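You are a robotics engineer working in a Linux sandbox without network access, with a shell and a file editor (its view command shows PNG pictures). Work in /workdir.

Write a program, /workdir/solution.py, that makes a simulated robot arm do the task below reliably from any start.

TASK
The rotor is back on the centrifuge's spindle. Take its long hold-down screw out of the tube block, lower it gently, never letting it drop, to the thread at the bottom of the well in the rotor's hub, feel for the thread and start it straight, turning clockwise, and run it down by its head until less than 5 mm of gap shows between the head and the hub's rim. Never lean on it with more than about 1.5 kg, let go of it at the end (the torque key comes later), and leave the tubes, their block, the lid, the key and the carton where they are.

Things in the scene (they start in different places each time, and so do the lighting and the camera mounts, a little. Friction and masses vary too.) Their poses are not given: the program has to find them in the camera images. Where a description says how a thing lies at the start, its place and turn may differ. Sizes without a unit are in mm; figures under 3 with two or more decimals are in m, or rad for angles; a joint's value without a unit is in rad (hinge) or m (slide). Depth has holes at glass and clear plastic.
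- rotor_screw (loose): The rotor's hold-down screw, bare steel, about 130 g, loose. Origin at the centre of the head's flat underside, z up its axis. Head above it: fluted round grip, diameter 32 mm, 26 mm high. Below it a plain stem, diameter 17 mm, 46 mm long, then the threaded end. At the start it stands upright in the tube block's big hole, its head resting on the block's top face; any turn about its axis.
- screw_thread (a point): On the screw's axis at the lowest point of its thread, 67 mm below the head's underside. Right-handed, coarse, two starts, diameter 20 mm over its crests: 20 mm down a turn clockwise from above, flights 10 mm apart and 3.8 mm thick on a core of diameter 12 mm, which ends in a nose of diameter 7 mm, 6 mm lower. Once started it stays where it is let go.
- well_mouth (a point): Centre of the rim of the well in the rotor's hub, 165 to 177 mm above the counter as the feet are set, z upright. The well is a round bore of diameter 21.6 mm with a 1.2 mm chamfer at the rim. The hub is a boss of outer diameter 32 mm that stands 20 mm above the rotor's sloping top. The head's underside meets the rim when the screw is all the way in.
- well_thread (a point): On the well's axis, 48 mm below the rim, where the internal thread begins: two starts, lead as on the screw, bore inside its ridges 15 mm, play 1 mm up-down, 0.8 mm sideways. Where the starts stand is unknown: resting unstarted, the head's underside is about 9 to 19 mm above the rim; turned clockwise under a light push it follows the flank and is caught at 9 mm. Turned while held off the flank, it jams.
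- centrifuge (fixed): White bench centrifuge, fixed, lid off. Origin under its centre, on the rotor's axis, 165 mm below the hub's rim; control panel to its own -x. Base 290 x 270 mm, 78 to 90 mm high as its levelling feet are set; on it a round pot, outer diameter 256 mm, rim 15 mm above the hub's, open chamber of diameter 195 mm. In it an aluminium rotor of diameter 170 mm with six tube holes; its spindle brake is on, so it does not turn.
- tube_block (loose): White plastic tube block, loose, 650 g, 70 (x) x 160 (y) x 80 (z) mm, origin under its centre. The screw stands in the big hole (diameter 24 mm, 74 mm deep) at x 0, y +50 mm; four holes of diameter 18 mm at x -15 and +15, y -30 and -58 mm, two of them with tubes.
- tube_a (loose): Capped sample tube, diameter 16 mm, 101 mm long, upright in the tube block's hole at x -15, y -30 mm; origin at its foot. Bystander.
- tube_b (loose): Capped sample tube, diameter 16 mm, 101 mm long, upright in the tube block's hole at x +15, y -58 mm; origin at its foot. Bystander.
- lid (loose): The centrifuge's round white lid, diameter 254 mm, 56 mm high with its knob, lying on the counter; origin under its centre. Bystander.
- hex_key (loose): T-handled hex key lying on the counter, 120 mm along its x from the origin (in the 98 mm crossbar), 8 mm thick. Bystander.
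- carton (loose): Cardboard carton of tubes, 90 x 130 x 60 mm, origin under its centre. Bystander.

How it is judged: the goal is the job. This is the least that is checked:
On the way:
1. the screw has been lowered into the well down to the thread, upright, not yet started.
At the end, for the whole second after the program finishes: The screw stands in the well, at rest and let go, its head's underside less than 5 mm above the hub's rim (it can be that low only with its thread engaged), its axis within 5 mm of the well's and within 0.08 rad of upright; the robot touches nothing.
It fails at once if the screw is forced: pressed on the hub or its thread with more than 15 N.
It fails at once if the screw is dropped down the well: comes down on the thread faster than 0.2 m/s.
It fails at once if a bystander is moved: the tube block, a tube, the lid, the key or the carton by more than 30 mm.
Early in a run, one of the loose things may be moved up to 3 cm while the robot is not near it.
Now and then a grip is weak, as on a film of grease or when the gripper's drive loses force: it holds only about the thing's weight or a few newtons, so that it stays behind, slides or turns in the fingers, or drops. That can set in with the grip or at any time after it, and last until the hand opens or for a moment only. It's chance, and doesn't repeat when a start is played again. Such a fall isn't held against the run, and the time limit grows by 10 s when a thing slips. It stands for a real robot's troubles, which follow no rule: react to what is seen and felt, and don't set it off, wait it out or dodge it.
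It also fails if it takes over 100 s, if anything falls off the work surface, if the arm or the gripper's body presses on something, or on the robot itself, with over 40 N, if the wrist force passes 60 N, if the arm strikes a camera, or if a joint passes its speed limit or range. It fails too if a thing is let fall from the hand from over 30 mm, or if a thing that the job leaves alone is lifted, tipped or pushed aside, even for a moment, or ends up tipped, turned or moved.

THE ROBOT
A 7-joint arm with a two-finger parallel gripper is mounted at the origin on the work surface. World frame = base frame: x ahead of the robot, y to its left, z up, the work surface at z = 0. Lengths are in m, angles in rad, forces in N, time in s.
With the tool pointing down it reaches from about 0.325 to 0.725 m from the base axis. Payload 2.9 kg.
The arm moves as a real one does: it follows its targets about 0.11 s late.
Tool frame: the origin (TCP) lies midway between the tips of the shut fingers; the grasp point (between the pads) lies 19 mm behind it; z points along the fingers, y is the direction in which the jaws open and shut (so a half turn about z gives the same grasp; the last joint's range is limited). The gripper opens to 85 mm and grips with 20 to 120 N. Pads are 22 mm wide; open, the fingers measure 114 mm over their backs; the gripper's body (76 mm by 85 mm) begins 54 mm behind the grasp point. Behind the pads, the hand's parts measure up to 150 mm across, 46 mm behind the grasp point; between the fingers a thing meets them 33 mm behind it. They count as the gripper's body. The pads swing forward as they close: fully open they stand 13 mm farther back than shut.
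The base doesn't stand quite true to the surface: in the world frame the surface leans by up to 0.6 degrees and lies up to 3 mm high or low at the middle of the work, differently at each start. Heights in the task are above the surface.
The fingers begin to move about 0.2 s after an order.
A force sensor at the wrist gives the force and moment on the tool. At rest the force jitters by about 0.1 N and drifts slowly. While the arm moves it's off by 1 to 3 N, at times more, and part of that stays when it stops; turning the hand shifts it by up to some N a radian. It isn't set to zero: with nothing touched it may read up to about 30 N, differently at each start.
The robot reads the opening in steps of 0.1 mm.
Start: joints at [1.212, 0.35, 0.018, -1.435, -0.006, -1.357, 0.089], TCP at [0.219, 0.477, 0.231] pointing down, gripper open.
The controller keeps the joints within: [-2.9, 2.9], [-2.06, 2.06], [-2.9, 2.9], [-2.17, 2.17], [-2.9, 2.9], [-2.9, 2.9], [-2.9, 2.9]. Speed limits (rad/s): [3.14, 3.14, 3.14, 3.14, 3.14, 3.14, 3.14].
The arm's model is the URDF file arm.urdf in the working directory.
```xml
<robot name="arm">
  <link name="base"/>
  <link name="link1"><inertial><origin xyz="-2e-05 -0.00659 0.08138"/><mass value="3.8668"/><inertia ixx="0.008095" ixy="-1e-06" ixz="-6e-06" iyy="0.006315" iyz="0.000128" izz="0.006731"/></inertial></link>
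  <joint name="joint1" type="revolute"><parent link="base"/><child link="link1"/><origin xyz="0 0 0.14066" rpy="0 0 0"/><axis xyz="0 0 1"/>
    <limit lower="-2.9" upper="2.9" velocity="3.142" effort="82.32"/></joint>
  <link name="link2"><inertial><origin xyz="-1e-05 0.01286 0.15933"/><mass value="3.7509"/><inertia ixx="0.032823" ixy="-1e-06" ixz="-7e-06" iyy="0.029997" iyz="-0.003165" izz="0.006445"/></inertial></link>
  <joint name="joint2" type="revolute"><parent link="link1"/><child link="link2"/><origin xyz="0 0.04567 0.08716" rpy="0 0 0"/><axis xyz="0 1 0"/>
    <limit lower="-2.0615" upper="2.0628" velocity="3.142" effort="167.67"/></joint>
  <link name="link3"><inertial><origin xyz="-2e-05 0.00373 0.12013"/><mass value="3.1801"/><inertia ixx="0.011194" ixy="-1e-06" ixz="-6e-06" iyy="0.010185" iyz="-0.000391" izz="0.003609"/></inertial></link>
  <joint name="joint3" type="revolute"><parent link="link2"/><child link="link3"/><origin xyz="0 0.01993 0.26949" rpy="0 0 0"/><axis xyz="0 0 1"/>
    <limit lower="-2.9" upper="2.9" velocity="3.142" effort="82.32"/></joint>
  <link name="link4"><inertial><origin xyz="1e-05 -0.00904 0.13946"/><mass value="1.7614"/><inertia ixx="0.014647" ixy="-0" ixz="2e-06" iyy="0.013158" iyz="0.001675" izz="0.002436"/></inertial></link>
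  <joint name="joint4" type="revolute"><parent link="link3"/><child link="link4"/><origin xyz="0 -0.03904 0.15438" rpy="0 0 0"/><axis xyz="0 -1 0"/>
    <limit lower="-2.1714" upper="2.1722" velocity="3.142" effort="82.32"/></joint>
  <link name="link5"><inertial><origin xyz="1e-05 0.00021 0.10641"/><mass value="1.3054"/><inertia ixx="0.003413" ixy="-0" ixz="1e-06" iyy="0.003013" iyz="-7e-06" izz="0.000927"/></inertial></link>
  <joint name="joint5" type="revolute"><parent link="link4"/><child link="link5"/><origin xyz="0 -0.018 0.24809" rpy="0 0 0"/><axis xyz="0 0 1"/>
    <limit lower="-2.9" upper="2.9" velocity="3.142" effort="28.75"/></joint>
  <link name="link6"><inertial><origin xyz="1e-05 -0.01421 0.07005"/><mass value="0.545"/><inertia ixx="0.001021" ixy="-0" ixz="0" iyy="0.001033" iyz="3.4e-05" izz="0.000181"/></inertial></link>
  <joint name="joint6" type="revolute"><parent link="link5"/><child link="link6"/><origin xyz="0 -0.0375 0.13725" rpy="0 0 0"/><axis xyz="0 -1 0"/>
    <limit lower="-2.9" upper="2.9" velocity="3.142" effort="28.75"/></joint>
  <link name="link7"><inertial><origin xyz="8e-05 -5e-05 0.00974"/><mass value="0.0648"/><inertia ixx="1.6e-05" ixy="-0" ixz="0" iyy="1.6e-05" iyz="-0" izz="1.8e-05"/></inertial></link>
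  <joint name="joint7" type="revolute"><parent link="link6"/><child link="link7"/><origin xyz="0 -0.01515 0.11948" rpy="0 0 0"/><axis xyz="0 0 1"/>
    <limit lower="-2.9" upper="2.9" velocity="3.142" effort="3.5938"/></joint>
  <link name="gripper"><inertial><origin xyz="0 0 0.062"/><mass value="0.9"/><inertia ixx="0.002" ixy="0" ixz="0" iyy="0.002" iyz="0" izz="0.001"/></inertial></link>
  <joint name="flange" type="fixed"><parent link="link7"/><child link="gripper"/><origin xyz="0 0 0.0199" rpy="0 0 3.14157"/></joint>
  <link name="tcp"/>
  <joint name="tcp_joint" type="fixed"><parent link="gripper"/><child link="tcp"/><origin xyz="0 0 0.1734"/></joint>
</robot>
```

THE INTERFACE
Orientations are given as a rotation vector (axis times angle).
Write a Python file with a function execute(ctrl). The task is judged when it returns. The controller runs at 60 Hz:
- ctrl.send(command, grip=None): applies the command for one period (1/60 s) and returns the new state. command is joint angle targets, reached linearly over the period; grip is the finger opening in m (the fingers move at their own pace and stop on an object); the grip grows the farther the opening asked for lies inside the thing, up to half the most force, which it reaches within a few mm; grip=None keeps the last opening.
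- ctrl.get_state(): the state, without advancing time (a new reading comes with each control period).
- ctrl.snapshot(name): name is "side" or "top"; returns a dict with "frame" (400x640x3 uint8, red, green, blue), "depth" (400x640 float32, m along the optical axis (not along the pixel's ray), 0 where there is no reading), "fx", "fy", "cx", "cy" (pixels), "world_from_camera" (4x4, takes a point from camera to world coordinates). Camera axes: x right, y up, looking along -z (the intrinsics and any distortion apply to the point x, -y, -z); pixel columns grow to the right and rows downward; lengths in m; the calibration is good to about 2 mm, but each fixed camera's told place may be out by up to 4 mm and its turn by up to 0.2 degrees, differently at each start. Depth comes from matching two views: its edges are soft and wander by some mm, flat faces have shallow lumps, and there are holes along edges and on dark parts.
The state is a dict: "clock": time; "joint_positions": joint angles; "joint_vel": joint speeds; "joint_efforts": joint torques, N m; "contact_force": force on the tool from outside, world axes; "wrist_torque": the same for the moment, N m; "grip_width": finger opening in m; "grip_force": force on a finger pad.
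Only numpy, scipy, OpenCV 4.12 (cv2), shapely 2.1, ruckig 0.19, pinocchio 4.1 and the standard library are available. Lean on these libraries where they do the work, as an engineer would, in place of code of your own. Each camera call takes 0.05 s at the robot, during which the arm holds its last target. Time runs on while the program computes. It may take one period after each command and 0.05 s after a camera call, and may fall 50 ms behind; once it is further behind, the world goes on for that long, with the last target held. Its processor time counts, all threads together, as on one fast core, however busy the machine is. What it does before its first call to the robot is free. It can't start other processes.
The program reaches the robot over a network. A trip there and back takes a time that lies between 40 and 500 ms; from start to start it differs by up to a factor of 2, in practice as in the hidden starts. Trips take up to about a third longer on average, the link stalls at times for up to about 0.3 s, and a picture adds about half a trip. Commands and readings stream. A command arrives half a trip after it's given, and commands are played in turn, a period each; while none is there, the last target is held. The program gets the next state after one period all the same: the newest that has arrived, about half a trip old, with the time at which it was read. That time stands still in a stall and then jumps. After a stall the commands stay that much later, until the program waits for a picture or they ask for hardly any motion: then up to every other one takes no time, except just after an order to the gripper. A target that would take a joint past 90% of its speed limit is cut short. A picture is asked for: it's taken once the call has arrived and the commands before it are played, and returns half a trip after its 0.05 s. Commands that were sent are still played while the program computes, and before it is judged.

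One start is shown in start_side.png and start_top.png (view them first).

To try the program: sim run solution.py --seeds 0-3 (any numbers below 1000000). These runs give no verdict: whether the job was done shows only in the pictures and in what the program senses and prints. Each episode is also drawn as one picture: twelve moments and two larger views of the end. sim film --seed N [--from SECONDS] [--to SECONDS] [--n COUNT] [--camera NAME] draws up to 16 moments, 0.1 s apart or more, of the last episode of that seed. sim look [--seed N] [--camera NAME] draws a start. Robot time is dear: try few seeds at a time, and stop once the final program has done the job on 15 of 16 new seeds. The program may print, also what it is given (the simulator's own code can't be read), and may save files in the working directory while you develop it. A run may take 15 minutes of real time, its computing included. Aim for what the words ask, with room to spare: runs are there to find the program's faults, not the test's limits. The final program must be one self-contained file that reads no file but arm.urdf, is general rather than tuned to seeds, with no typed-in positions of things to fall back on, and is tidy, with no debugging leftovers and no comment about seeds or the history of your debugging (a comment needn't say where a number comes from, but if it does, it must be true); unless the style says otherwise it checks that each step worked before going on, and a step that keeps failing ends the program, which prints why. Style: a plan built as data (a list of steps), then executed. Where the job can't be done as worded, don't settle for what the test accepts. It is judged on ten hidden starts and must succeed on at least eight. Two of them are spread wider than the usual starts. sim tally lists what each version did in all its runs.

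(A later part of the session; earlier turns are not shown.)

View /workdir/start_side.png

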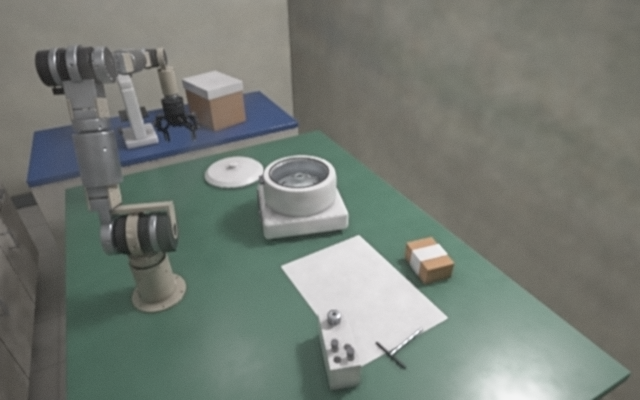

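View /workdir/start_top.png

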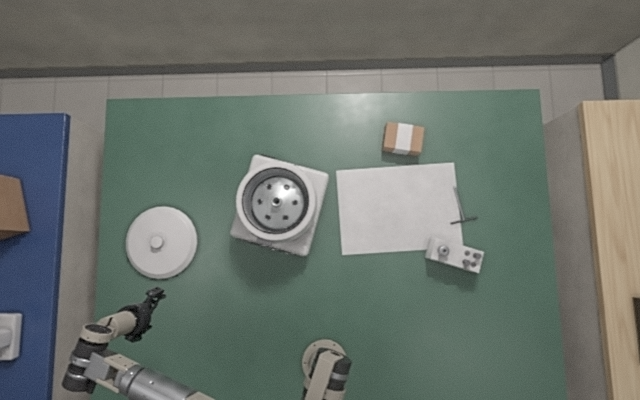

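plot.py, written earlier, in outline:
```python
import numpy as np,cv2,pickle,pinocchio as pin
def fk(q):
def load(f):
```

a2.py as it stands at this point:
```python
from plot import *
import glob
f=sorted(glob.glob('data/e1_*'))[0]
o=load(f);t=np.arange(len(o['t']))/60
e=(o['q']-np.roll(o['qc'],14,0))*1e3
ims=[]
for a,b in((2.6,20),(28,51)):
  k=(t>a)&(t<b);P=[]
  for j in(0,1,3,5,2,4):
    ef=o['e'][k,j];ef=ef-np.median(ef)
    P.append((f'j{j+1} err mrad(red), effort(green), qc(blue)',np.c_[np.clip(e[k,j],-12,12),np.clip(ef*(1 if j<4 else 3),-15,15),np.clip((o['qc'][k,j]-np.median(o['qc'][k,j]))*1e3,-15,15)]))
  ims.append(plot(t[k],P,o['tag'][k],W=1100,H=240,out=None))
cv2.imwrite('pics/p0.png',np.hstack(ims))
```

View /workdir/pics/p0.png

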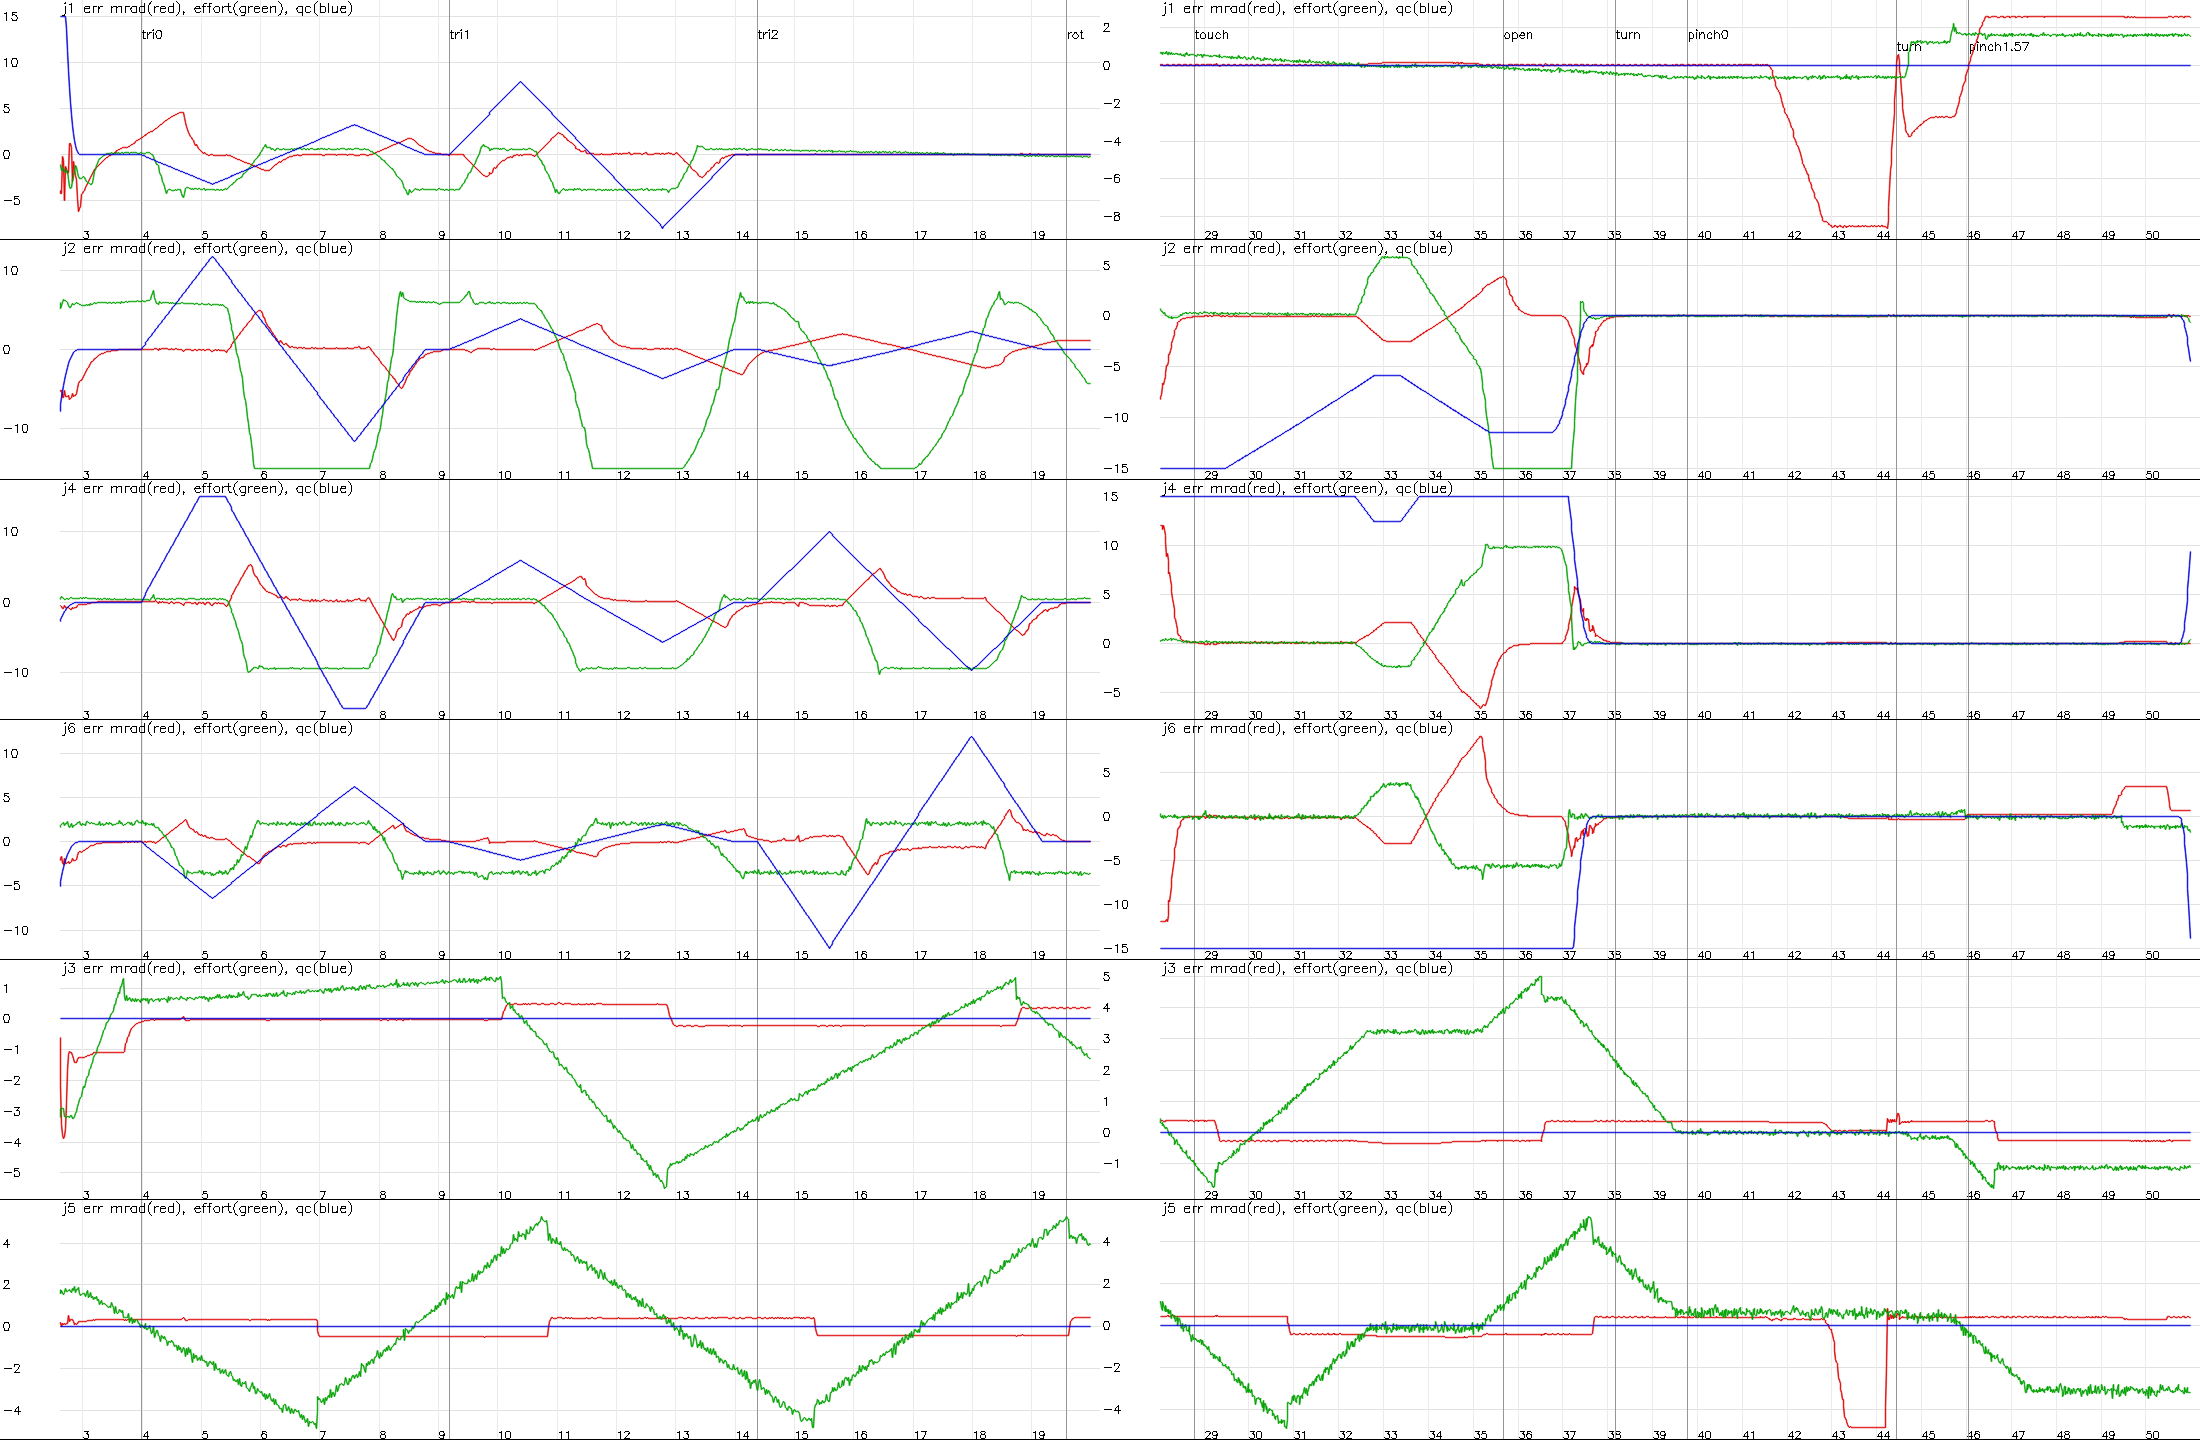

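```bash
cd /workdir; cat > a2.py <<'E'
from plot import *
import glob
ims=[]
for f in sorted(glob.glob('data/e1_*')):
  o=load(f);t=np.arange(len(o['t']))/60
  e=(o['q']-np.roll(o['qc'],14,0))*1e3;col=[]
  for a,b,j in((1,7,0),(43,51.5,0),(17,29,1)):
    k=(t>a)&(t<b)
    col.append(plot(t[k],[(f'j{j+1} err',np.clip(e[k,j],-12,12)),('eff',o['e'][k,j])],o['tag'][k],W=900,H=170,out=None))
  ims.append(np.vstack(col))
  for tg in('touch','pinch0','pinch1.57'):
    k=np.nonzero(o['tag']==tg)[0];F0=o['F'][k[:10]].mean(0)
    k=k[o['gf'][k]>0.05][:70:6]
    print(tg);print(np.c_[(o['p'][k]-o['hub'])*1e3,o['F'][k]-F0,o['g'][k]*1e3,o['w'][k]*1e3,o['gf'][k]].round(2))
cv2.imwrite('pics/p0.png',np.hstack(ims))
E
python3 -c "
import numpy as np;np.set_printoptions(suppress=True,linewidth=150);exec(open('a2.py').read())"
```

View /workdir/pics/p0.png

```text
touch
[[ 0.08 -0.25 -1.39 -0.2  -0.23  0.87 12.   11.97  0.35]
 [ 0.1  -0.24 -1.45 -0.86 -0.33  2.43 12.   11.97  1.07]
 [ 0.12 -0.24 -1.52 -1.61 -0.3   4.39 12.   11.97  2.12]
 [ 0.14 -0.23 -1.58 -2.19 -0.36  6.56 12.   11.97  3.15]
 [ 0.15 -0.22 -1.62 -2.58 -0.55  8.07 12.   11.97  3.91]
 [ 0.16 -0.22 -1.66 -3.15 -0.53  9.64 12.   11.97  4.69]
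 [ 0.18 -0.21 -1.7  -3.66 -0.53 11.12 12.   11.97  5.48]
 [ 0.18 -0.21 -1.72 -3.84 -0.57 11.6  12.   11.97  5.69]
 [ 0.18 -0.21 -1.72 -3.79 -0.57 11.64 12.   11.97  5.72]
 [ 0.18 -0.21 -1.72 -3.81 -0.61 11.6  12.   11.97  5.73]
 [ 0.18 -0.21 -1.72 -3.92 -0.54 11.68 12.   11.97  5.73]
 [ 0.18 -0.21 -1.72 -3.89 -0.6  11.6  12.   11.97  5.73]]
pinch0
[[ -0.09   0.28 -12.03   0.09  -0.31   0.2   41.6   44.42   0.17]
 [  0.03  -0.03 -12.     0.22  -0.51   0.56  40.8   43.68   0.24]
 [  0.16  -0.45 -12.01   0.4   -0.34   0.43  40.    42.84   0.14]
 [  0.28  -0.79 -11.99   0.19  -0.33   0.41  39.2   42.1    0.24]
 [  0.39  -1.18 -12.01   0.22  -0.33   0.19  38.4   41.26   0.15]
 [  0.51  -1.52 -11.99   0.19  -0.22   0.38  37.6   40.53   0.28]
 [  0.65  -1.97 -12.01   0.09  -0.15   0.2   36.8   39.69   0.15]
 [  0.76  -2.28 -11.99   0.24  -0.46   0.21  36.    38.96   0.27]
 [  0.9   -2.75 -12.01  -0.04  -0.23   0.04  35.2   38.01   0.18]
 [  1.    -3.04 -12.     0.2   -0.5    0.19  34.4   37.28   0.26]
 [  1.13  -3.49 -12.01  -0.15  -0.13   0.    33.6   36.44   0.16]
 [  1.23  -3.77 -12.     0.06  -0.22   0.21  32.8   35.81   0.23]]
pinch1.57
[[ -0.4    1.44 -12.     0.26   0.03   0.18  30.53  33.39   0.09]
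 [ -0.03   1.59 -11.98   0.46   0.17   0.49  29.87  32.55   0.1 ]
 [  0.26   1.71 -11.96   0.62   0.41   0.5   29.87  31.82   0.37]
 [  0.57   1.79 -11.91   1.51   0.52   0.62  29.87  30.87   0.7 ]
 [  0.64   1.81 -11.86   1.38   0.46   1.65  29.87  30.24   5.33]
 [  0.64   1.81 -11.84   1.34   0.37   1.83  29.87  30.03   7.53]
 [  0.64   1.81 -11.84   1.34   0.38   1.95  29.87  30.03   7.54]
 [  0.65   1.81 -11.84   1.27   0.39   1.94  29.87  30.03   7.54]
 [  0.64   1.81 -11.84   1.29   0.39   1.87  29.87  30.03   7.54]
 [  0.64   1.81 -11.84   1.28   0.41   1.92  56.    30.03   7.54]
 [  0.64   1.81 -11.84   1.26   0.37   1.86  56.    30.03   7.54]
 [  0.64   1.81 -11.84   1.27   0.39   1.9   56.    30.03   7.54]]
touch
[[ 0.01  0.04 -0.58 -0.14  0.17  1.18 12.   11.97  0.65]
 [ 0.01  0.03 -0.61 -0.24  0.17  2.03 12.   11.97  0.96]
 [ 0.    0.03 -0.66 -0.32  0.25  3.87 12.   11.97  1.84]
 [ 0.02  0.03 -0.71 -1.07  0.38  6.38 12.   11.97  3.1 ]
 [ 0.03  0.03 -0.75 -1.54  0.34  7.99 12.   11.97  3.92]
 [ 0.03  0.03 -0.78 -2.1   0.44  9.64 12.   11.97  4.77]
 [ 0.05  0.01 -0.81 -2.74  1.12 11.33 12.   11.97  5.6 ]
 [ 0.06  0.01 -0.84 -3.26  1.18 13.07 12.   11.97  6.43]
 [ 0.06  0.   -0.86 -3.7   1.3  14.23 12.   11.97  7.04]
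 [ 0.06  0.   -0.87 -3.9   1.21 14.49 12.   11.97  7.18]
 [ 0.06  0.   -0.86 -3.91  1.27 14.49 12.   11.97  7.2 ]
 [ 0.07  0.   -0.86 -3.87  1.19 14.46 12.   11.97  7.2 ]]
pinch0
[[  0.01  -0.13 -11.78  -0.11   0.19   0.15  29.87  31.18   0.12]
 [ -0.    -0.06 -11.74  -0.39   0.74   0.94  29.87  30.45   3.02]
 [ -0.01  -0.04 -11.7   -0.34   0.57   1.45  29.87  30.03   7.75]
 [ -0.01  -0.04 -11.7   -0.24   0.52   1.43  29.87  30.03   7.75]
 [ -0.01  -0.04 -11.7   -0.31   0.6    1.42  29.87  30.03   7.76]
 [ -0.01  -0.04 -11.7   -0.32   0.58   1.41  29.87  30.03   7.76]
 [ -0.01  -0.04 -11.7   -0.27   0.66   1.37  29.87  30.03   7.76]
 [ -0.01  -0.04 -11.7   -0.34   0.59   1.35  56.    30.03   7.76]
 [ -0.01  -0.04 -11.7   -0.38   0.63   1.33  56.    30.03   7.76]
 [ -0.01  -0.04 -11.7   -0.29   0.58   1.34  56.    30.03   7.76]]
pinch1.57
[[  0.09   0.23 -11.82  -0.24  -0.02   0.18  39.6   42.32   0.12]
 [ -0.41   0.1  -11.81  -0.05  -0.22   0.2   38.67  41.37   0.06]
 [ -0.83  -0.   -11.81  -0.15  -0.08   0.1   37.87  40.53   0.09]
 [ -0.96  -0.05 -11.81  -1.85  -0.3    1.31  37.07  39.69   1.03]
 [ -1.18  -0.12 -11.79  -4.62  -0.7    3.34  36.27  38.96   2.48]
 [ -1.51  -0.24 -12.    -5.78  -0.98   4.66  35.47  38.22   2.99]
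 [ -1.84  -0.33 -12.06  -7.62  -1.03   5.86  34.67  37.38   3.83]
 [ -2.18  -0.42 -12.07  -8.85  -1.18   6.94  34.13  36.65   4.41]
 [ -2.54  -0.53 -12.14  -9.68  -1.32   7.5   34.13  35.81   4.89]
 [ -2.89  -0.63 -12.15 -10.77  -1.76   8.38  34.13  35.07   5.46]
 [ -3.22  -0.72 -12.19 -11.64  -1.78   9.05  34.13  34.34   5.95]
 [ -3.24  -0.72 -12.19 -11.52  -1.8    8.97  34.13  34.23   5.97]]
```

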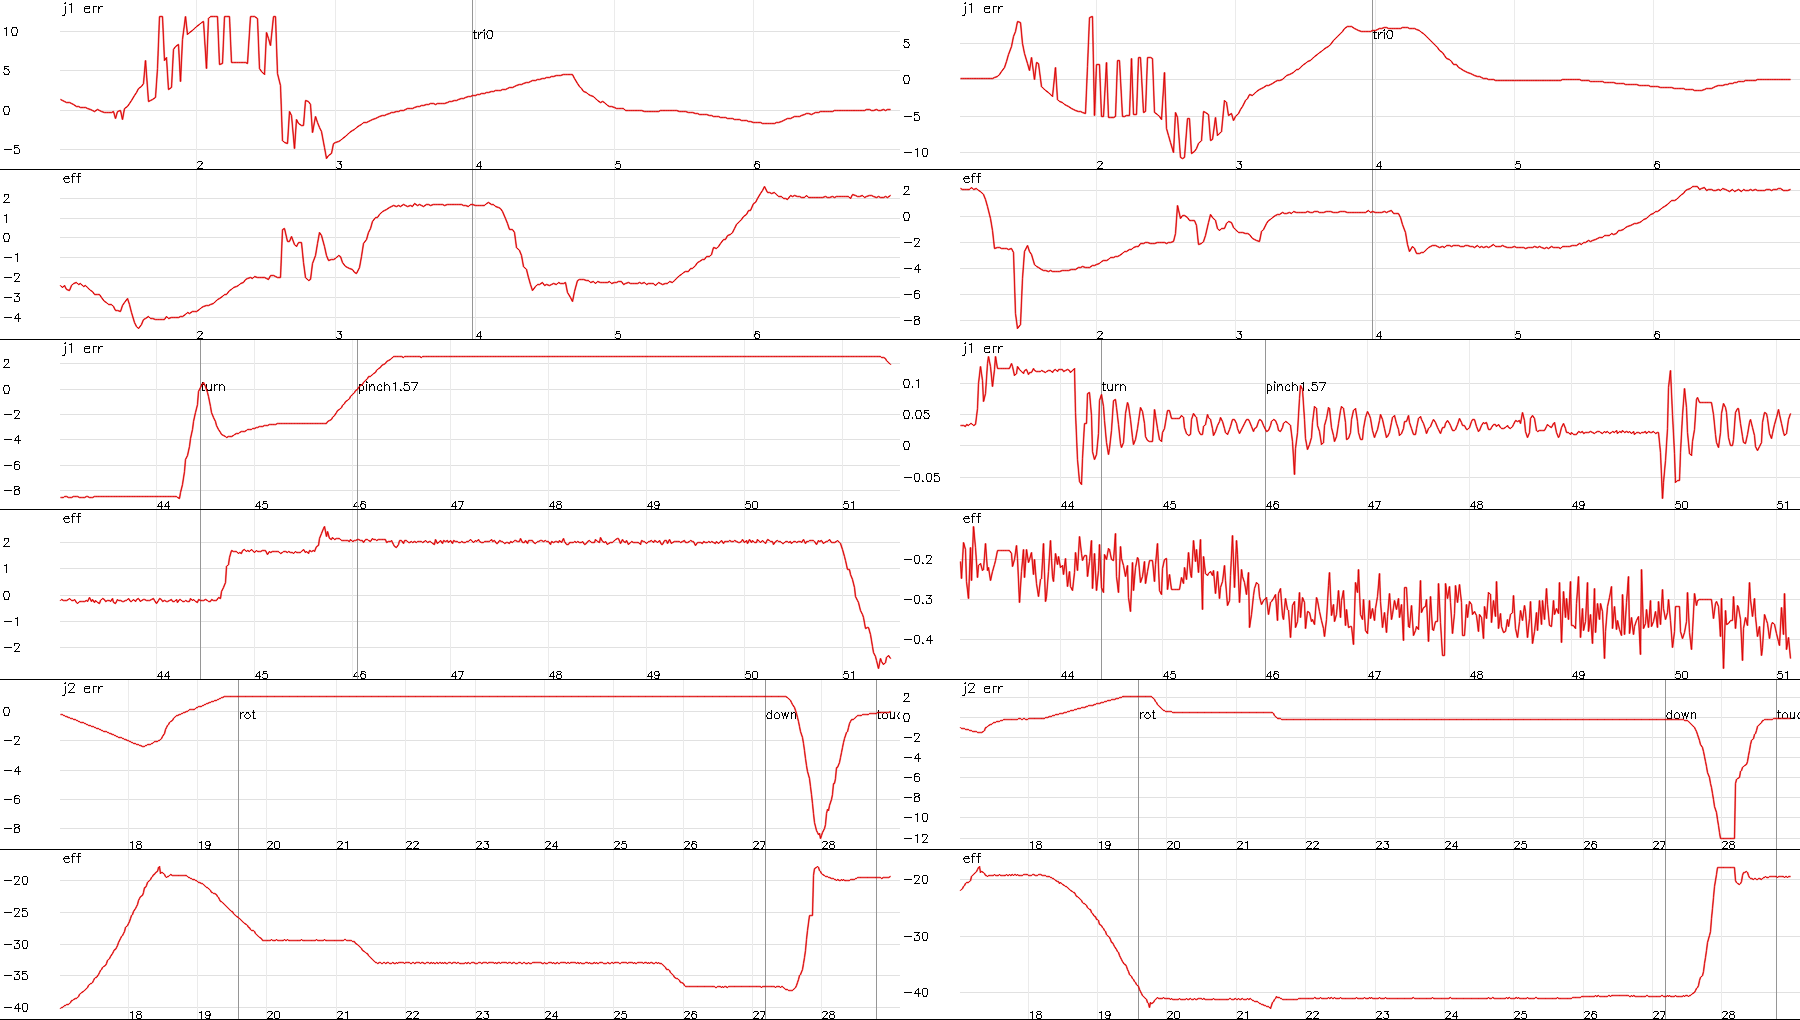

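```bash
cd /workdir; cat > solution.py <<'E'
"""Screw the rotor's hold-down screw into the hub of the centrifuge.

The top camera places things to within some millimetres; the rest is found by touch.
Wherever the hand may meet something, its target is allowed only a short lead on the
measured position. The arm gives like a spring, so that bounds the force however late
the readings arrive.

Lengths are in m, in the level frame: the base frame tilted so that z is square to the
counter. The "gap" is the height of the head's underside above the hub's rim.
"""
from collections import Counter, deque, namedtuple

import cv2
import numpy as np
import pinocchio as pin
from ruckig import InputParameter, Ruckig, Synchronization, Trajectory
from scipy import ndimage

# The things.
HEAD_HEIGHT = 0.026
THREAD_DEPTH = 0.067            # lowest point of the thread, below the head
NOSE_DEPTH = 0.073
DROP_PER_RAD = 0.020 / (2 * np.pi)
GAP_RESTING = (0.009, 0.019)    # range of the gap when the screw rests unstarted
RIM_RADIUS = 0.014              # middle of the flat ring on top of the hub
POT_OVER_HUB = 0.015
BLOCK_HEIGHT = 0.080

# The job.
GAP_AIM = 0.0022
GAP_ACCEPTED = 0.0040
TIP_OVER_UNDERSIDE = 0.005      # where the fingertips hold the head
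PUSH_DEPTH = 0.0008             # spring travel of the arm that keeps the screw on the flank
TURN_RATE = 0.9
WRIST_RANGE = 2.84

# Finger openings.
FEELER, GRIP, PINCH, CLEAR = 0.008, 0.024, 0.029, 0.056

# The arm.
DT = 1 / 60
UP = np.array([0.0, 0.0, 1.0])
JAWS_RADIAL, JAWS_ACROSS = np.pi / 2, 0.0       # angles of the last joint
Pace = namedtuple("Pace", "speed lead")
GENTLE, BRISK = Pace(0.005, 0.0013), Pace(0.011, 0.0026)


class StepFailed(Exception):
    """A step did not do what it should; `resume` names the step to go on from."""

    def __init__(self, reason, resume=None):
        super().__init__(reason)
        self.resume = resume


# ------------------------------------------------------------------------------- vision

class View:
    """A few pictures from the top camera, averaged, in a given frame."""

    CELL = 0.003
    CORNER = np.array([-0.15, -0.81])
    SHAPE = (320, 540)

    def __init__(self, shots, world_from_frame):
        first = shots[0]
        pose = np.asarray(first["world_from_camera"])
        self.rotation = world_from_frame.T @ pose[:3, :3] * [1, -1, -1]
        self.eye = world_from_frame.T @ pose[:3, 3]
        self.focal = np.array([first["fx"], first["fy"]])
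        self.centre = np.array([first["cx"], first["cy"]])
        self.grey = np.mean([cv2.cvtColor(s["frame"], cv2.COLOR_RGB2GRAY) for s in shots], 0)
        depths = np.array([s["depth"] for s in shots])
        count = (depths > 0).sum(0)
        row, col = np.nonzero(count)
        rays = np.c_[(np.c_[col, row] - self.centre) / self.focal, np.ones(len(row))]
        depth = depths.sum(0)[row, col] / count[row, col]
        self.points = self.eye + rays * depth[:, None] @ self.rotation.T

    def brightness(self, xy, z):
        """The picture's brightness at the points xy of a level plane."""
        local = (np.insert(xy, 2, z, axis=-1) - self.eye) @ self.rotation
        pixel = local[..., :2] / local[..., 2:] * self.focal + self.centre
        return ndimage.map_coordinates(self.grey, [pixel[..., 1], pixel[..., 0]], order=1, mode="nearest")

    def counter_plane(self):
        """Coefficients of the counter's plane, z = a x + b y + c."""
        p = self.points[::7]
        p = p[(abs(p[:, 0] - 0.45) < 0.35) & (abs(p[:, 1]) < 0.6) & (abs(p[:, 2]) < 0.03)]
        basis = np.c_[p[:, :2], np.ones(len(p))]
        keep = np.ones(len(p), bool)
        for tolerance in (0.012, 0.008, 0.007, 0.007):
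            plane = np.linalg.lstsq(basis[keep], p[keep, 2], rcond=None)[0]
            keep = abs(basis @ plane - p[:, 2]) < tolerance
        return plane

    def cell_centres(self):
        return self.CORNER + self.CELL * np.moveaxis(np.indices(self.SHAPE), 0, -1)

    def ring_score(self, counter, rings):
        """How well each map cell fits a list of rings (radius range, height range) about it."""
        cell = np.round((self.points[:, :2] - self.CORNER) / self.CELL).astype(int)
        height = self.points[:, 2] - counter
        ok = np.all((cell >= 0) & (cell < self.SHAPE), axis=1) & (abs(height - 0.11) < 0.14)
        heights = np.full(self.SHAPE, np.nan)
        heights[tuple(cell[ok].T)] = height[ok]
        seen = np.isfinite(heights).astype(np.float32)
        score = np.ones(self.SHAPE, np.float32)
        for (inner, outer), (low, high) in rings:
            n = int(outer / self.CELL) + 1
            radius = self.CELL * np.hypot(*np.mgrid[-n:n + 1, -n:n + 1])
            kernel = ((radius >= inner) & (radius <= outer)).astype(np.float32)
            kernel /= kernel.sum()
            fits = ((heights > low) & (heights < high)).astype(np.float32)
            score *= cv2.filter2D(fits, -1, kernel) / np.maximum(cv2.filter2D(seen, -1, kernel), 0.4)
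        return cv2.GaussianBlur(score, (0, 0), 1)

    def best_cell(self, score, what):
        index = np.unravel_index(score.argmax(), self.SHAPE)
        if score[index] < 0.5:
            raise StepFailed(f"{what} is not in sight")
        return self.CORNER + self.CELL * np.array(index)


def see_hub(view, counter):
    """Centre of the hub's rim, from the pot's rim: its height, and its dark-to-white inner edge."""
    rings = [((0.102, 0.124), (0.165, 0.207)), ((0.020, 0.070), (0.110, 0.180))]
    xy = view.best_cell(view.ring_score(counter, rings), "the centrifuge")
    distance = np.linalg.norm(view.points[:, :2] - xy, axis=1)
    z = view.points[abs(distance - 0.1135) < 0.0065, 2]
    top = np.median(z[abs(z - counter - 0.185) < 0.025])

    angles = np.linspace(0, 2 * np.pi, 120, endpoint=False)
    spokes = np.c_[np.cos(angles), np.sin(angles)]
    basis = np.c_[spokes, np.ones(len(spokes))]
    radius = 0.102
    for span in (0.011, 0.005):
        steps = np.arange(-span, span, 0.0004)
        profiles = view.brightness(xy + spokes[:, None] * (radius + steps)[:, None], top)
        edge = steps[ndimage.gaussian_filter1d(profiles, 4, order=1, mode="nearest").argmax(1)]
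        weight = np.ones(len(spokes))
        for _ in range(8):
            fit = np.linalg.lstsq(basis * weight[:, None], edge * weight, rcond=None)[0]
            weight = 1 / np.hypot(1, (edge - basis @ fit) / 0.0007)
        xy, radius = xy + fit[:2], radius + fit[2]
    return np.append(xy, top - POT_OVER_HUB)


def see_screw_in_block(view, counter, hub):
    """Centre of the top of the head: a disc standing on the block, with a dark socket in it."""
    rings = [((0.0, 0.013), (0.094, 0.118)), ((0.022, 0.031), (0.066, 0.092))]
    cells = view.cell_centres()
    possible = (np.linalg.norm(cells, axis=-1) > 0.25) & (np.linalg.norm(cells - hub[:2], axis=-1) > 0.15)
    xy = view.best_cell(view.ring_score(counter, rings) * possible, "the screw")
    near = view.points[np.linalg.norm(view.points[:, :2] - xy, axis=1) < 0.024]
    xy = np.average(near[:, :2], 0, np.clip(near[:, 2] - counter - BLOCK_HEIGHT - 0.008, 0, 0.014))

    top = counter + BLOCK_HEIGHT + HEAD_HEIGHT
    step = 0.0005
    offsets = step * np.moveaxis(np.mgrid[-44:45, -44:45], 0, -1)
    darkness = ndimage.gaussian_laplace(view.brightness(xy + offsets, top), 0.0035 / step)
    inside = np.linalg.norm(offsets, axis=-1) < 0.008
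    return np.append(xy + offsets[inside][darkness[inside].argmax()], top)


# ---------------------------------------------------------------------------------- arm

class Arm:
    """The arm with its tool pointing down, commanded by TCP position and wrist angle."""

    STEERING = [0, 1, 3, 4, 5]      # the third joint stays at zero, the last is the wrist angle
    Reading = namedtuple("Reading", "clock position force")

    def __init__(self, ctrl):
        self.ctrl = ctrl
        self.model = pin.buildModelFromUrdf("arm.urdf")
        self.data = self.model.createData()
        self.tcp = self.model.getFrameId("tcp")
        self.state = ctrl.get_state()
        self.q = np.array(self.state["joint_positions"], float)
        self.opening = self.state["grip_width"]
        self.readings = deque(maxlen=60)
        self.force_zero = np.zeros(3)
        self.set_frame(np.eye(3))

    def set_frame(self, world_from_level):
        self.frame = world_from_level
        self.target, self.wrist = self.pose(self.q)[0], self.q[6]
        self.readings.clear()
        self._read()

    def pose(self, q):
        pin.framesForwardKinematics(self.model, self.data, q)
        placement = self.data.oMf[self.tcp]
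        return self.frame.T @ placement.translation, self.frame.T @ placement.rotation

    def look(self):
        return [self.ctrl.snapshot("top") for _ in range(2)]

    # Sensing.

    def _read(self):
        self.position, self.axes = self.pose(np.asarray(self.state["joint_positions"], float))
        if not self.readings or self.state["clock"] > self.readings[-1].clock:
            force = self.frame.T @ self.state["contact_force"]
            self.readings.append(self.Reading(self.state["clock"], self.position, force))

    def force(self, samples=3):
        return np.mean([r.force for r in list(self.readings)[-samples:]], 0) - self.force_zero

    def tare(self):
        self.force_zero = self.force_zero + self.force(8)

    def travel(self, seconds):
        """How the TCP has moved over the last readings."""
        since = self.readings[-1].clock - seconds
        earlier = [r for r in self.readings if r.clock <= since] or [self.readings[0]]
        return self.position - earlier[-1].position

    def holding(self):
        return self.state["grip_force"] > 0.2 or self.state["grip_width"] > GRIP + 0.003

    # Moving.

    def step(self):
        """Command the present target for one period."""
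        q = self.q.copy()
        q[2], q[6] = 0.0, self.wrist
        for _ in range(2):
            jacobian = pin.computeFrameJacobian(self.model, self.data, q, self.tcp, pin.LOCAL_WORLD_ALIGNED)
            position, axes = self.pose(q)
            error = np.r_[self.frame @ (self.target - position), self.frame @ np.cross(axes[:, 2], -UP)]
            q[self.STEERING] += np.linalg.solve(jacobian[:5, self.STEERING], error[:5])
        self.q = self.q + np.clip(q - self.q, -2.6 * DT, 2.6 * DT)
        self.state = self.ctrl.send(self.q, self.opening)
        self._read()

    def wait(self, seconds, until=lambda: False):
        for _ in range(round(seconds / DT)):
            if until():
                return True
            self.step()
        return until()

    def settle(self):
        """Wait for the arm to catch up with its target."""
        def arrived():
            return (np.linalg.norm(self.target - self.position) < 0.006
                    and abs(self.target[2] - self.position[2]) < 0.001
                    and abs(self.wrist - self.state["joint_positions"][6]) < 0.02
                    and np.linalg.norm(self.travel(0.1)) < 0.0006)
        self.wait(1.2, arrived)

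    def set_fingers(self, opening):
        self.opening = opening
        return self.wait(1.5, lambda: abs(self.state["grip_width"] - opening) < 0.003)

    def move(self, goal, wrist=None, speed=0.4, acceleration=1.2):
        """Move to a goal, straight in cylinder coordinates about the base."""
        def cylindrical(p, angle):
            return [np.hypot(p[0], p[1]), np.arctan2(p[1], p[0]), p[2], angle]

        request = InputParameter(4)
        request.current_position = cylindrical(self.target, self.wrist)
        request.target_position = cylindrical(goal, self.wrist if wrist is None else wrist)
        request.max_velocity = [speed, 2 * speed, speed, 2.4]
        request.max_acceleration = [acceleration, 2 * acceleration, acceleration, 10.0]
        request.max_jerk = [8 * a for a in request.max_acceleration]
        request.synchronization = Synchronization.Phase
        path = Trajectory(4)
        Ruckig(4).calculate(request, path)
        for t in np.arange(DT, path.duration + DT, DT):
            radius, bearing, z, self.wrist = path.at_time(min(t, path.duration))[0]
            self.target = np.array([radius * np.cos(bearing), radius * np.sin(bearing), z])
            self.step()

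    def move_to_height(self, z, **limits):
        self.move(np.append(self.target[:2], z), **limits)

    def lower(self, floor, pace):
        """Go down until something stops the hand (True) or it reaches the floor height (False)."""
        for _ in range(round((3 + 2.5 * abs(self.target[2] - floor) / pace.speed) / DT)):
            push = self.force()[2]
            if push > 2.0 and self.travel(0.2)[2] > -0.00025:
                return True
            if self.position[2] < floor + pace.lead:
                return False
            if push < 5.0:
                z = max(self.target[2] - pace.speed * DT, self.position[2] - pace.lead)
                self.target[2] = min(self.target[2], z)
            self.step()
        return True

    def feel_height(self, start, floor, pace, wrist=None):
        """Come down through the start point; the TCP's height at the first touch, or None."""
        self.move(start, wrist)
        self.settle()
        self.tare()
        return self.position[2] if self.lower(floor, pace) else None

    def pinch(self):
        """Close lightly on a 32 mm cylinder, giving way to it, and centre the target on it."""
        self.settle()
        self.tare()
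        jaw = self.axes[:, 1] * [1, 1, 0]
        closed_for = 0.0
        for _ in range(round(6 / DT)):
            side = self.force() @ jaw
            self.target = self.target + jaw * 0.0007 * DT * (side - np.clip(side, -0.6, 0.6))
            if abs(side) < 2.5:
                self.opening = max(PINCH, self.opening - 0.02 * DT)
            self.step()
            closed = self.opening == PINCH and self.state["grip_width"] < PINCH + 0.0025
            closed_for = closed_for + DT if closed else 0.0
            if closed_for > 0.3:
                break
        self.target = self.target + jaw * ((self.position - self.target) @ jaw)
        return closed_for > 0.3 and self.state["grip_force"] > 0.3


# ---------------------------------------------------------------------------------- job

class Job:
    """The steps of the job, and what they have found out so far."""

    def __init__(self, ctrl):
        self.arm = Arm(ctrl)
        self.home = self.arm.target.copy()
        self.counter = None         # height of the counter, as the camera sees it
        self.hub_seen = None        # centre of the hub's rim, as the camera sees it
        self.hub = None             # the same, as the hand feels it
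        self.head = None            # centre of the top of the screw's head
        self.hold = None            # height of the TCP above the head's underside

    def height_at(self, gap):
        """The TCP's height when the screw in the hand is at this gap."""
        return self.hub[2] + gap + self.hold

    def gap(self):
        return self.arm.position[2] - self.height_at(0.0)

    def rise_clear(self):
        """Open the hand and raise it over everything on the counter."""
        self.arm.set_fingers(CLEAR)
        self.arm.move_to_height(self.hub_seen[2] + 0.06)

    def straddle(self, top, depth, wrist):
        """From above a cylinder's top, bring the open fingers down on both sides of it."""
        arm = self.arm
        arm.move_to_height(max(arm.target[2], top[2] + 0.008))
        arm.opening = CLEAR
        arm.move(top + 0.008 * UP, wrist)
        arm.set_fingers(CLEAR)
        arm.move_to_height(top[2] - depth, speed=0.04)

    def centre_on(self, top, depth, what):
        """Pinch a cylinder from two sides, which leaves the hand lightly closed on its axis."""
        arm = self.arm
        self.straddle(top, depth, JAWS_RADIAL)
        if arm.pinch():
            arm.set_fingers(CLEAR)
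            arm.move(arm.target, JAWS_ACROSS)
            if arm.pinch():
                return
        self.rise_clear()
        raise StepFailed(f"the fingers did not close on {what}")

    def tighten_grip(self):
        self.arm.opening = GRIP
        self.arm.wait(0.55)
        self.hold = self.arm.position[2] - (self.head[2] - HEAD_HEIGHT)

    def check_held(self, resume):
        if not self.arm.holding():
            raise StepFailed("the screw has left the fingers", resume)

    # The steps.

    def find_hub(self):
        shots = self.arm.look()
        a, b, self.counter = View(shots, np.eye(3)).counter_plane()
        self.arm.set_frame(pin.Quaternion.FromTwoVectors(UP, np.array([-a, -b, 1.0])).matrix())
        self.hub_seen = see_hub(View(shots, self.arm.frame), self.counter)
        return f"seen at {mm(self.hub_seen)}"

    def feel_hub(self):
        arm, seen = self.arm, self.hub_seen
        arm.opening = FEELER
        arm.move(seen + 0.06 * UP, JAWS_RADIAL)
        rim = arm.feel_height(seen + 0.010 * UP, seen[2] - 0.013, BRISK)
        if rim is None:
            self.rise_clear()
            raise StepFailed("the fingertips did not meet the hub")
        self.centre_on(np.append(seen[:2], rim), 0.011, "the hub")
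        self.hub = np.append(arm.target[:2], rim)
        self.rise_clear()
        return f"felt {mm(self.hub - seen)} from there"

    def find_screw(self):
        arm = self.arm
        try:
            seen = see_screw_in_block(View(arm.look(), arm.frame), self.counter, self.hub_seen)
        except StepFailed:
            self.rise_clear()
            arm.move(np.append(self.home[:2], arm.target[2]))
            arm.settle()
            raise
        self.head = seen + self.hub - self.hub_seen
        return f"seen at {mm(self.head)}"

    def take_screw(self):
        arm, seen = self.arm, self.head
        arm.opening = FEELER
        arm.move(np.append(seen[:2], arm.target[2]), JAWS_RADIAL)
        top = arm.feel_height(seen + 0.008 * UP, seen[2] - 0.009, BRISK)
        if top is None:
            self.rise_clear()
            raise StepFailed("the fingertips did not meet the head")
        self.centre_on(np.append(seen[:2], top), HEAD_HEIGHT - TIP_OVER_UNDERSIDE, "the head")
        self.head = np.append(arm.target[:2], top)
        self.tighten_grip()
        return f"felt {mm(self.head - seen)} from there"

    def lift_screw(self):
        arm = self.arm
        arm.move_to_height(arm.target[2] + 0.030, speed=0.06, acceleration=0.4)
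        arm.settle()
        if arm.holding():
            arm.move_to_height(self.height_at(NOSE_DEPTH + POT_OVER_HUB + 0.03), speed=0.2, acceleration=0.5)
        if not arm.holding():
            self.rise_clear()
            arm.move(np.append(self.hub[:2], arm.target[2]))
            raise StepFailed("the screw stayed behind")

    def carry_screw(self):
        arm = self.arm
        outward = np.append(self.hub[:2], 0) / np.linalg.norm(self.hub[:2])
        arm.move(np.append((self.hub + RIM_RADIUS * outward)[:2], arm.target[2]), -WRIST_RANGE, acceleration=0.8)
        arm.settle()
        self.check_held("find_screw")

    def feel_nose(self):
        """Touch the rim with the nose, to learn whether the screw has slid in the fingers."""
        arm = self.arm
        expected = self.height_at(NOSE_DEPTH)
        arm.move_to_height(expected + 0.022)
        arm.settle()
        arm.tare()
        touched = arm.lower(expected + 0.005, BRISK) or arm.lower(expected - 0.004, GENTLE)
        slid = arm.position[2] - expected
        arm.move_to_height(arm.position[2] + 0.012)
        self.check_held("find_screw")
        if touched:
            self.hold += max(slid, 0.0)
        return f"{mm(slid)} lower in the hand than it was taken"

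    def enter_well(self):
        """Lower the threaded end into the bore. It can be off only along the pads, so search that way."""
        arm = self.arm
        along_pads = arm.axes[:, 0] * [1, 1, 0]
        for shift in (0.0, 0.0025, -0.0025, 0.005, -0.005, 0.0075, -0.0075):
            above = np.append(self.hub[:2], self.height_at(NOSE_DEPTH + 0.012)) + shift * along_pads
            arm.move(above)
            blocked = arm.feel_height(above - 0.012 * UP, self.height_at(THREAD_DEPTH - 0.010), GENTLE)
            self.check_held("gauge_gap")
            if blocked is None:
                return f"shifted {mm(shift)}"
            arm.move_to_height(above[2])
        raise StepFailed("the screw does not go into the well")

    def land_on_thread(self):
        arm = self.arm
        arm.target[:2] = self.hub[:2]
        landed = (arm.lower(self.height_at(GAP_RESTING[1] + 0.002), BRISK)
                  or arm.lower(self.height_at(GAP_AIM), GENTLE))
        self.check_held("gauge_gap")
        if not landed:
            raise StepFailed("the screw slides in the fingers", "gauge_gap")
        if self.gap() > GAP_RESTING[1] + 0.004:
            arm.move_to_height(self.height_at(NOSE_DEPTH + 0.012), speed=0.05)
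            raise StepFailed("the screw sticks in the well")
        return f"rests at a gap of {mm(self.gap())}"

    def run_down(self):
        """Turn clockwise, keeping the target a little below the helix that the screw is seen to follow."""
        arm = self.arm

        def helix():
            return arm.position[2] + DROP_PER_RAD * arm.state["joint_positions"][6]

        first, rate = helix(), 0.0
        for _ in range(round(12 / DT)):
            flank = helix() - DROP_PER_RAD * arm.wrist
            to_go = min((flank - self.height_at(GAP_AIM)) / DROP_PER_RAD, WRIST_RANGE - arm.wrist)
            if to_go < 0.02 or abs(helix() - first) > 0.003 or not arm.holding():
                break
            rate = min(TURN_RATE, rate + 2.0 * DT, 0.15 + 3.0 * to_go)
            if arm.wrist - arm.state["joint_positions"][6] < 0.35:
                arm.wrist += rate * DT
            arm.target[2] = min(arm.target[2], helix() - DROP_PER_RAD * arm.wrist - PUSH_DEPTH)
            arm.step()
        arm.wait(0.3)
        return f"to a gap of {mm(self.gap())}, {mm(helix() - first)} off the helix"

    def gauge_gap(self):
        """Let go, and measure the gap by touching the top of the head as the rim was touched."""
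        arm = self.arm
        arm.set_fingers(CLEAR)
        start = self.hub + (GAP_RESTING[1] + HEAD_HEIGHT + 0.002) * UP
        arm.move(start + 0.010 * UP)
        arm.set_fingers(FEELER)
        top = arm.feel_height(start, self.hub[2] + HEAD_HEIGHT - 0.005, GENTLE)
        if top is None:
            self.rise_clear()
            raise StepFailed("the screw is not in the well", "find_screw")
        self.head = np.append(self.hub[:2], top)
        gap = top - HEAD_HEIGHT - self.hub[2]
        if gap > GAP_ACCEPTED:
            raise StepFailed(f"a gap of {mm(gap)} is left", "grip_again")
        return f"the gap is {mm(gap)}"

    def grip_again(self):
        arm = self.arm
        turn = (self.head[2] - HEAD_HEIGHT - self.hub[2]) / DROP_PER_RAD
        wrist = np.clip(WRIST_RANGE - turn, -WRIST_RANGE, max(arm.wrist, -WRIST_RANGE))
        self.straddle(self.head, HEAD_HEIGHT - TIP_OVER_UNDERSIDE, wrist)
        if not arm.pinch():
            raise StepFailed("the fingers did not close on the head", "gauge_gap")
        arm.target[:2] = self.hub[:2]
        self.tighten_grip()

    def withdraw(self):
        self.arm.move_to_height(self.hub[2] + 0.12)
        self.arm.settle()


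def mm(length):
    return f"{np.round(1000 * np.asarray(length), 1)} mm"


# --------------------------------------------------------------------------------- plan

# `retry` is where to go on after a failure, unless the failure itself names a step.
# A step marked `repair` runs only when a failure leads to it.
Step = namedtuple("Step", "name attempts retry repair", defaults=[False])
PLAN = [
    Step("find_hub", 3, "find_hub"),
    Step("feel_hub", 2, "feel_hub"),
    Step("find_screw", 3, "find_screw"),
    Step("take_screw", 3, "find_screw"),
    Step("lift_screw", 3, "find_screw"),
    Step("carry_screw", 2, "find_screw"),
    Step("feel_nose", 2, "find_screw"),
    Step("enter_well", 2, "enter_well"),
    Step("land_on_thread", 3, "enter_well"),
    Step("grip_again", 3, "gauge_gap", repair=True),
    Step("run_down", 1, "gauge_gap"),
    Step("gauge_gap", 5, "gauge_gap"),
    Step("withdraw", 1, "withdraw"),
]


def execute(ctrl):
    job = Job(ctrl)
    index_of = {step.name: i for i, step in enumerate(PLAN)}
    failures = Counter()
    index = 0
    while index < len(PLAN):
        step = PLAN[index]
        try:
            note = getattr(job, step.name)()
        except StepFailed as failure:
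            print(f"{job.arm.state['clock']:5.1f} s  {step.name} failed: {failure}")
            failures[step.name] += 1
            if failures[step.name] >= step.attempts:
                print(f"Giving up: {step.name} failed {step.attempts} times.")
                return
            index = index_of[failure.resume or step.retry]
            continue
        print(f"{job.arm.state['clock']:5.1f} s  {step.name}: {note or 'done'}")
        index += 1
        while index < len(PLAN) and PLAN[index].repair:
            index += 1
E
cat > wrap.py <<'E'

_execute=execute
import pickle,builtins,sys,time as _t
class _Log:
    def __init__(s,c): s.c=c;s.log=[];s.shots=[];s.lines=[]
    def get_state(s): return s.c.get_state()
    def snapshot(s,n):
        r=s.c.snapshot(n);s.shots.append(r);return r
    def tag(s):
        f=sys._getframe();t=''
        while f:
            if any(f.f_code.co_name==p.name for p in PLAN):t=f.f_code.co_name
            f=f.f_back
        return t
    def send(s,q,g=None):
        t=s.tag();st=FAULT(s,t,q,g);s.log.append((t,np.array(q),g,dict(st)));return st
def FAULT(s,t,q,g): return s.c.send(q,g)
def execute(ctrl):
    L=_Log(ctrl)
    try:_execute(L)
    finally:
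        n=f'data/r_{int(_t.time()*100)%10**8}.pkl';print(n)
        pickle.dump(dict(log=L.log,shots=L.shots),open(n,'wb'))
E
cat solution.py wrap.py > dev.py; sim run dev.py --seeds 0-1
```

```text
seed 0: ran (62.11 s, 0.14 s of it while the program computed)
  peaks (forces smoothed over 0.04 s; joint_speed as a share of its limit): {'wrist_N': 16.89, 'joint_speed': 0.78}
  printed:
      0.0 s  find_hub: seen at [576.2  93.8 169.1] mm
     13.8 s  feel_hub: felt [-5.3 -1.4 -0.9] mm from there
     13.8 s  find_screw: seen at [ 536.6 -279.5  111. ] mm
     26.8 s  take_screw: felt [ 1.2 -0.3 -1.9] mm from there
     29.4 s  lift_screw: done
     31.6 s  carry_screw: done
     36.3 s  feel_nose: 0.0 mm lower in the hand than it was taken
     41.4 s  enter_well: shifted 0.0 mm
     47.3 s  land_on_thread: rests at a gap of 14.0 mm
     52.4 s  run_down: to a gap of 2.3 mm, 0.3 mm off the helix
     59.3 s  gauge_gap: the gap is 2.2 mm
     60.7 s  withdraw: done
    data/r_22303337.pkl
seed 1: ran (60.89 s, 0.14 s of it while the program computed)
  peaks (forces smoothed over 0.04 s; joint_speed as a share of its limit): {'wrist_N': 12.42, 'joint_speed': 0.78}
  printed:
      0.0 s  find_hub: seen at [556.4 179.8 174.2] mm
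     13.3 s  feel_hub: felt [ 3.7 -5.5 -1.7] mm from there
     13.3 s  find_screw: seen at [ 516.1 -310.2  114.7] mm
     26.2 s  take_screw: felt [ 0.8 -0.8 -1.8] mm from there
     28.8 s  lift_screw: done
     30.9 s  carry_screw: done
     35.7 s  feel_nose: 0.0 mm lower in the hand than it was taken
     41.0 s  enter_well: shifted 0.0 mm
     47.2 s  land_on_thread: rests at a gap of 11.5 mm
     51.1 s  run_down: to a gap of 2.2 mm, -0.1 mm off the helix
     58.1 s  gauge_gap: the gap is 2.6 mm
     59.5 s  withdraw: done
    data/r_22303198.pkl
seed 0 drawn, picture: /workdir/pics/film_8_0.png
seed 1 drawn, picture: /workdir/pics/film_8_1.png
2 run
```

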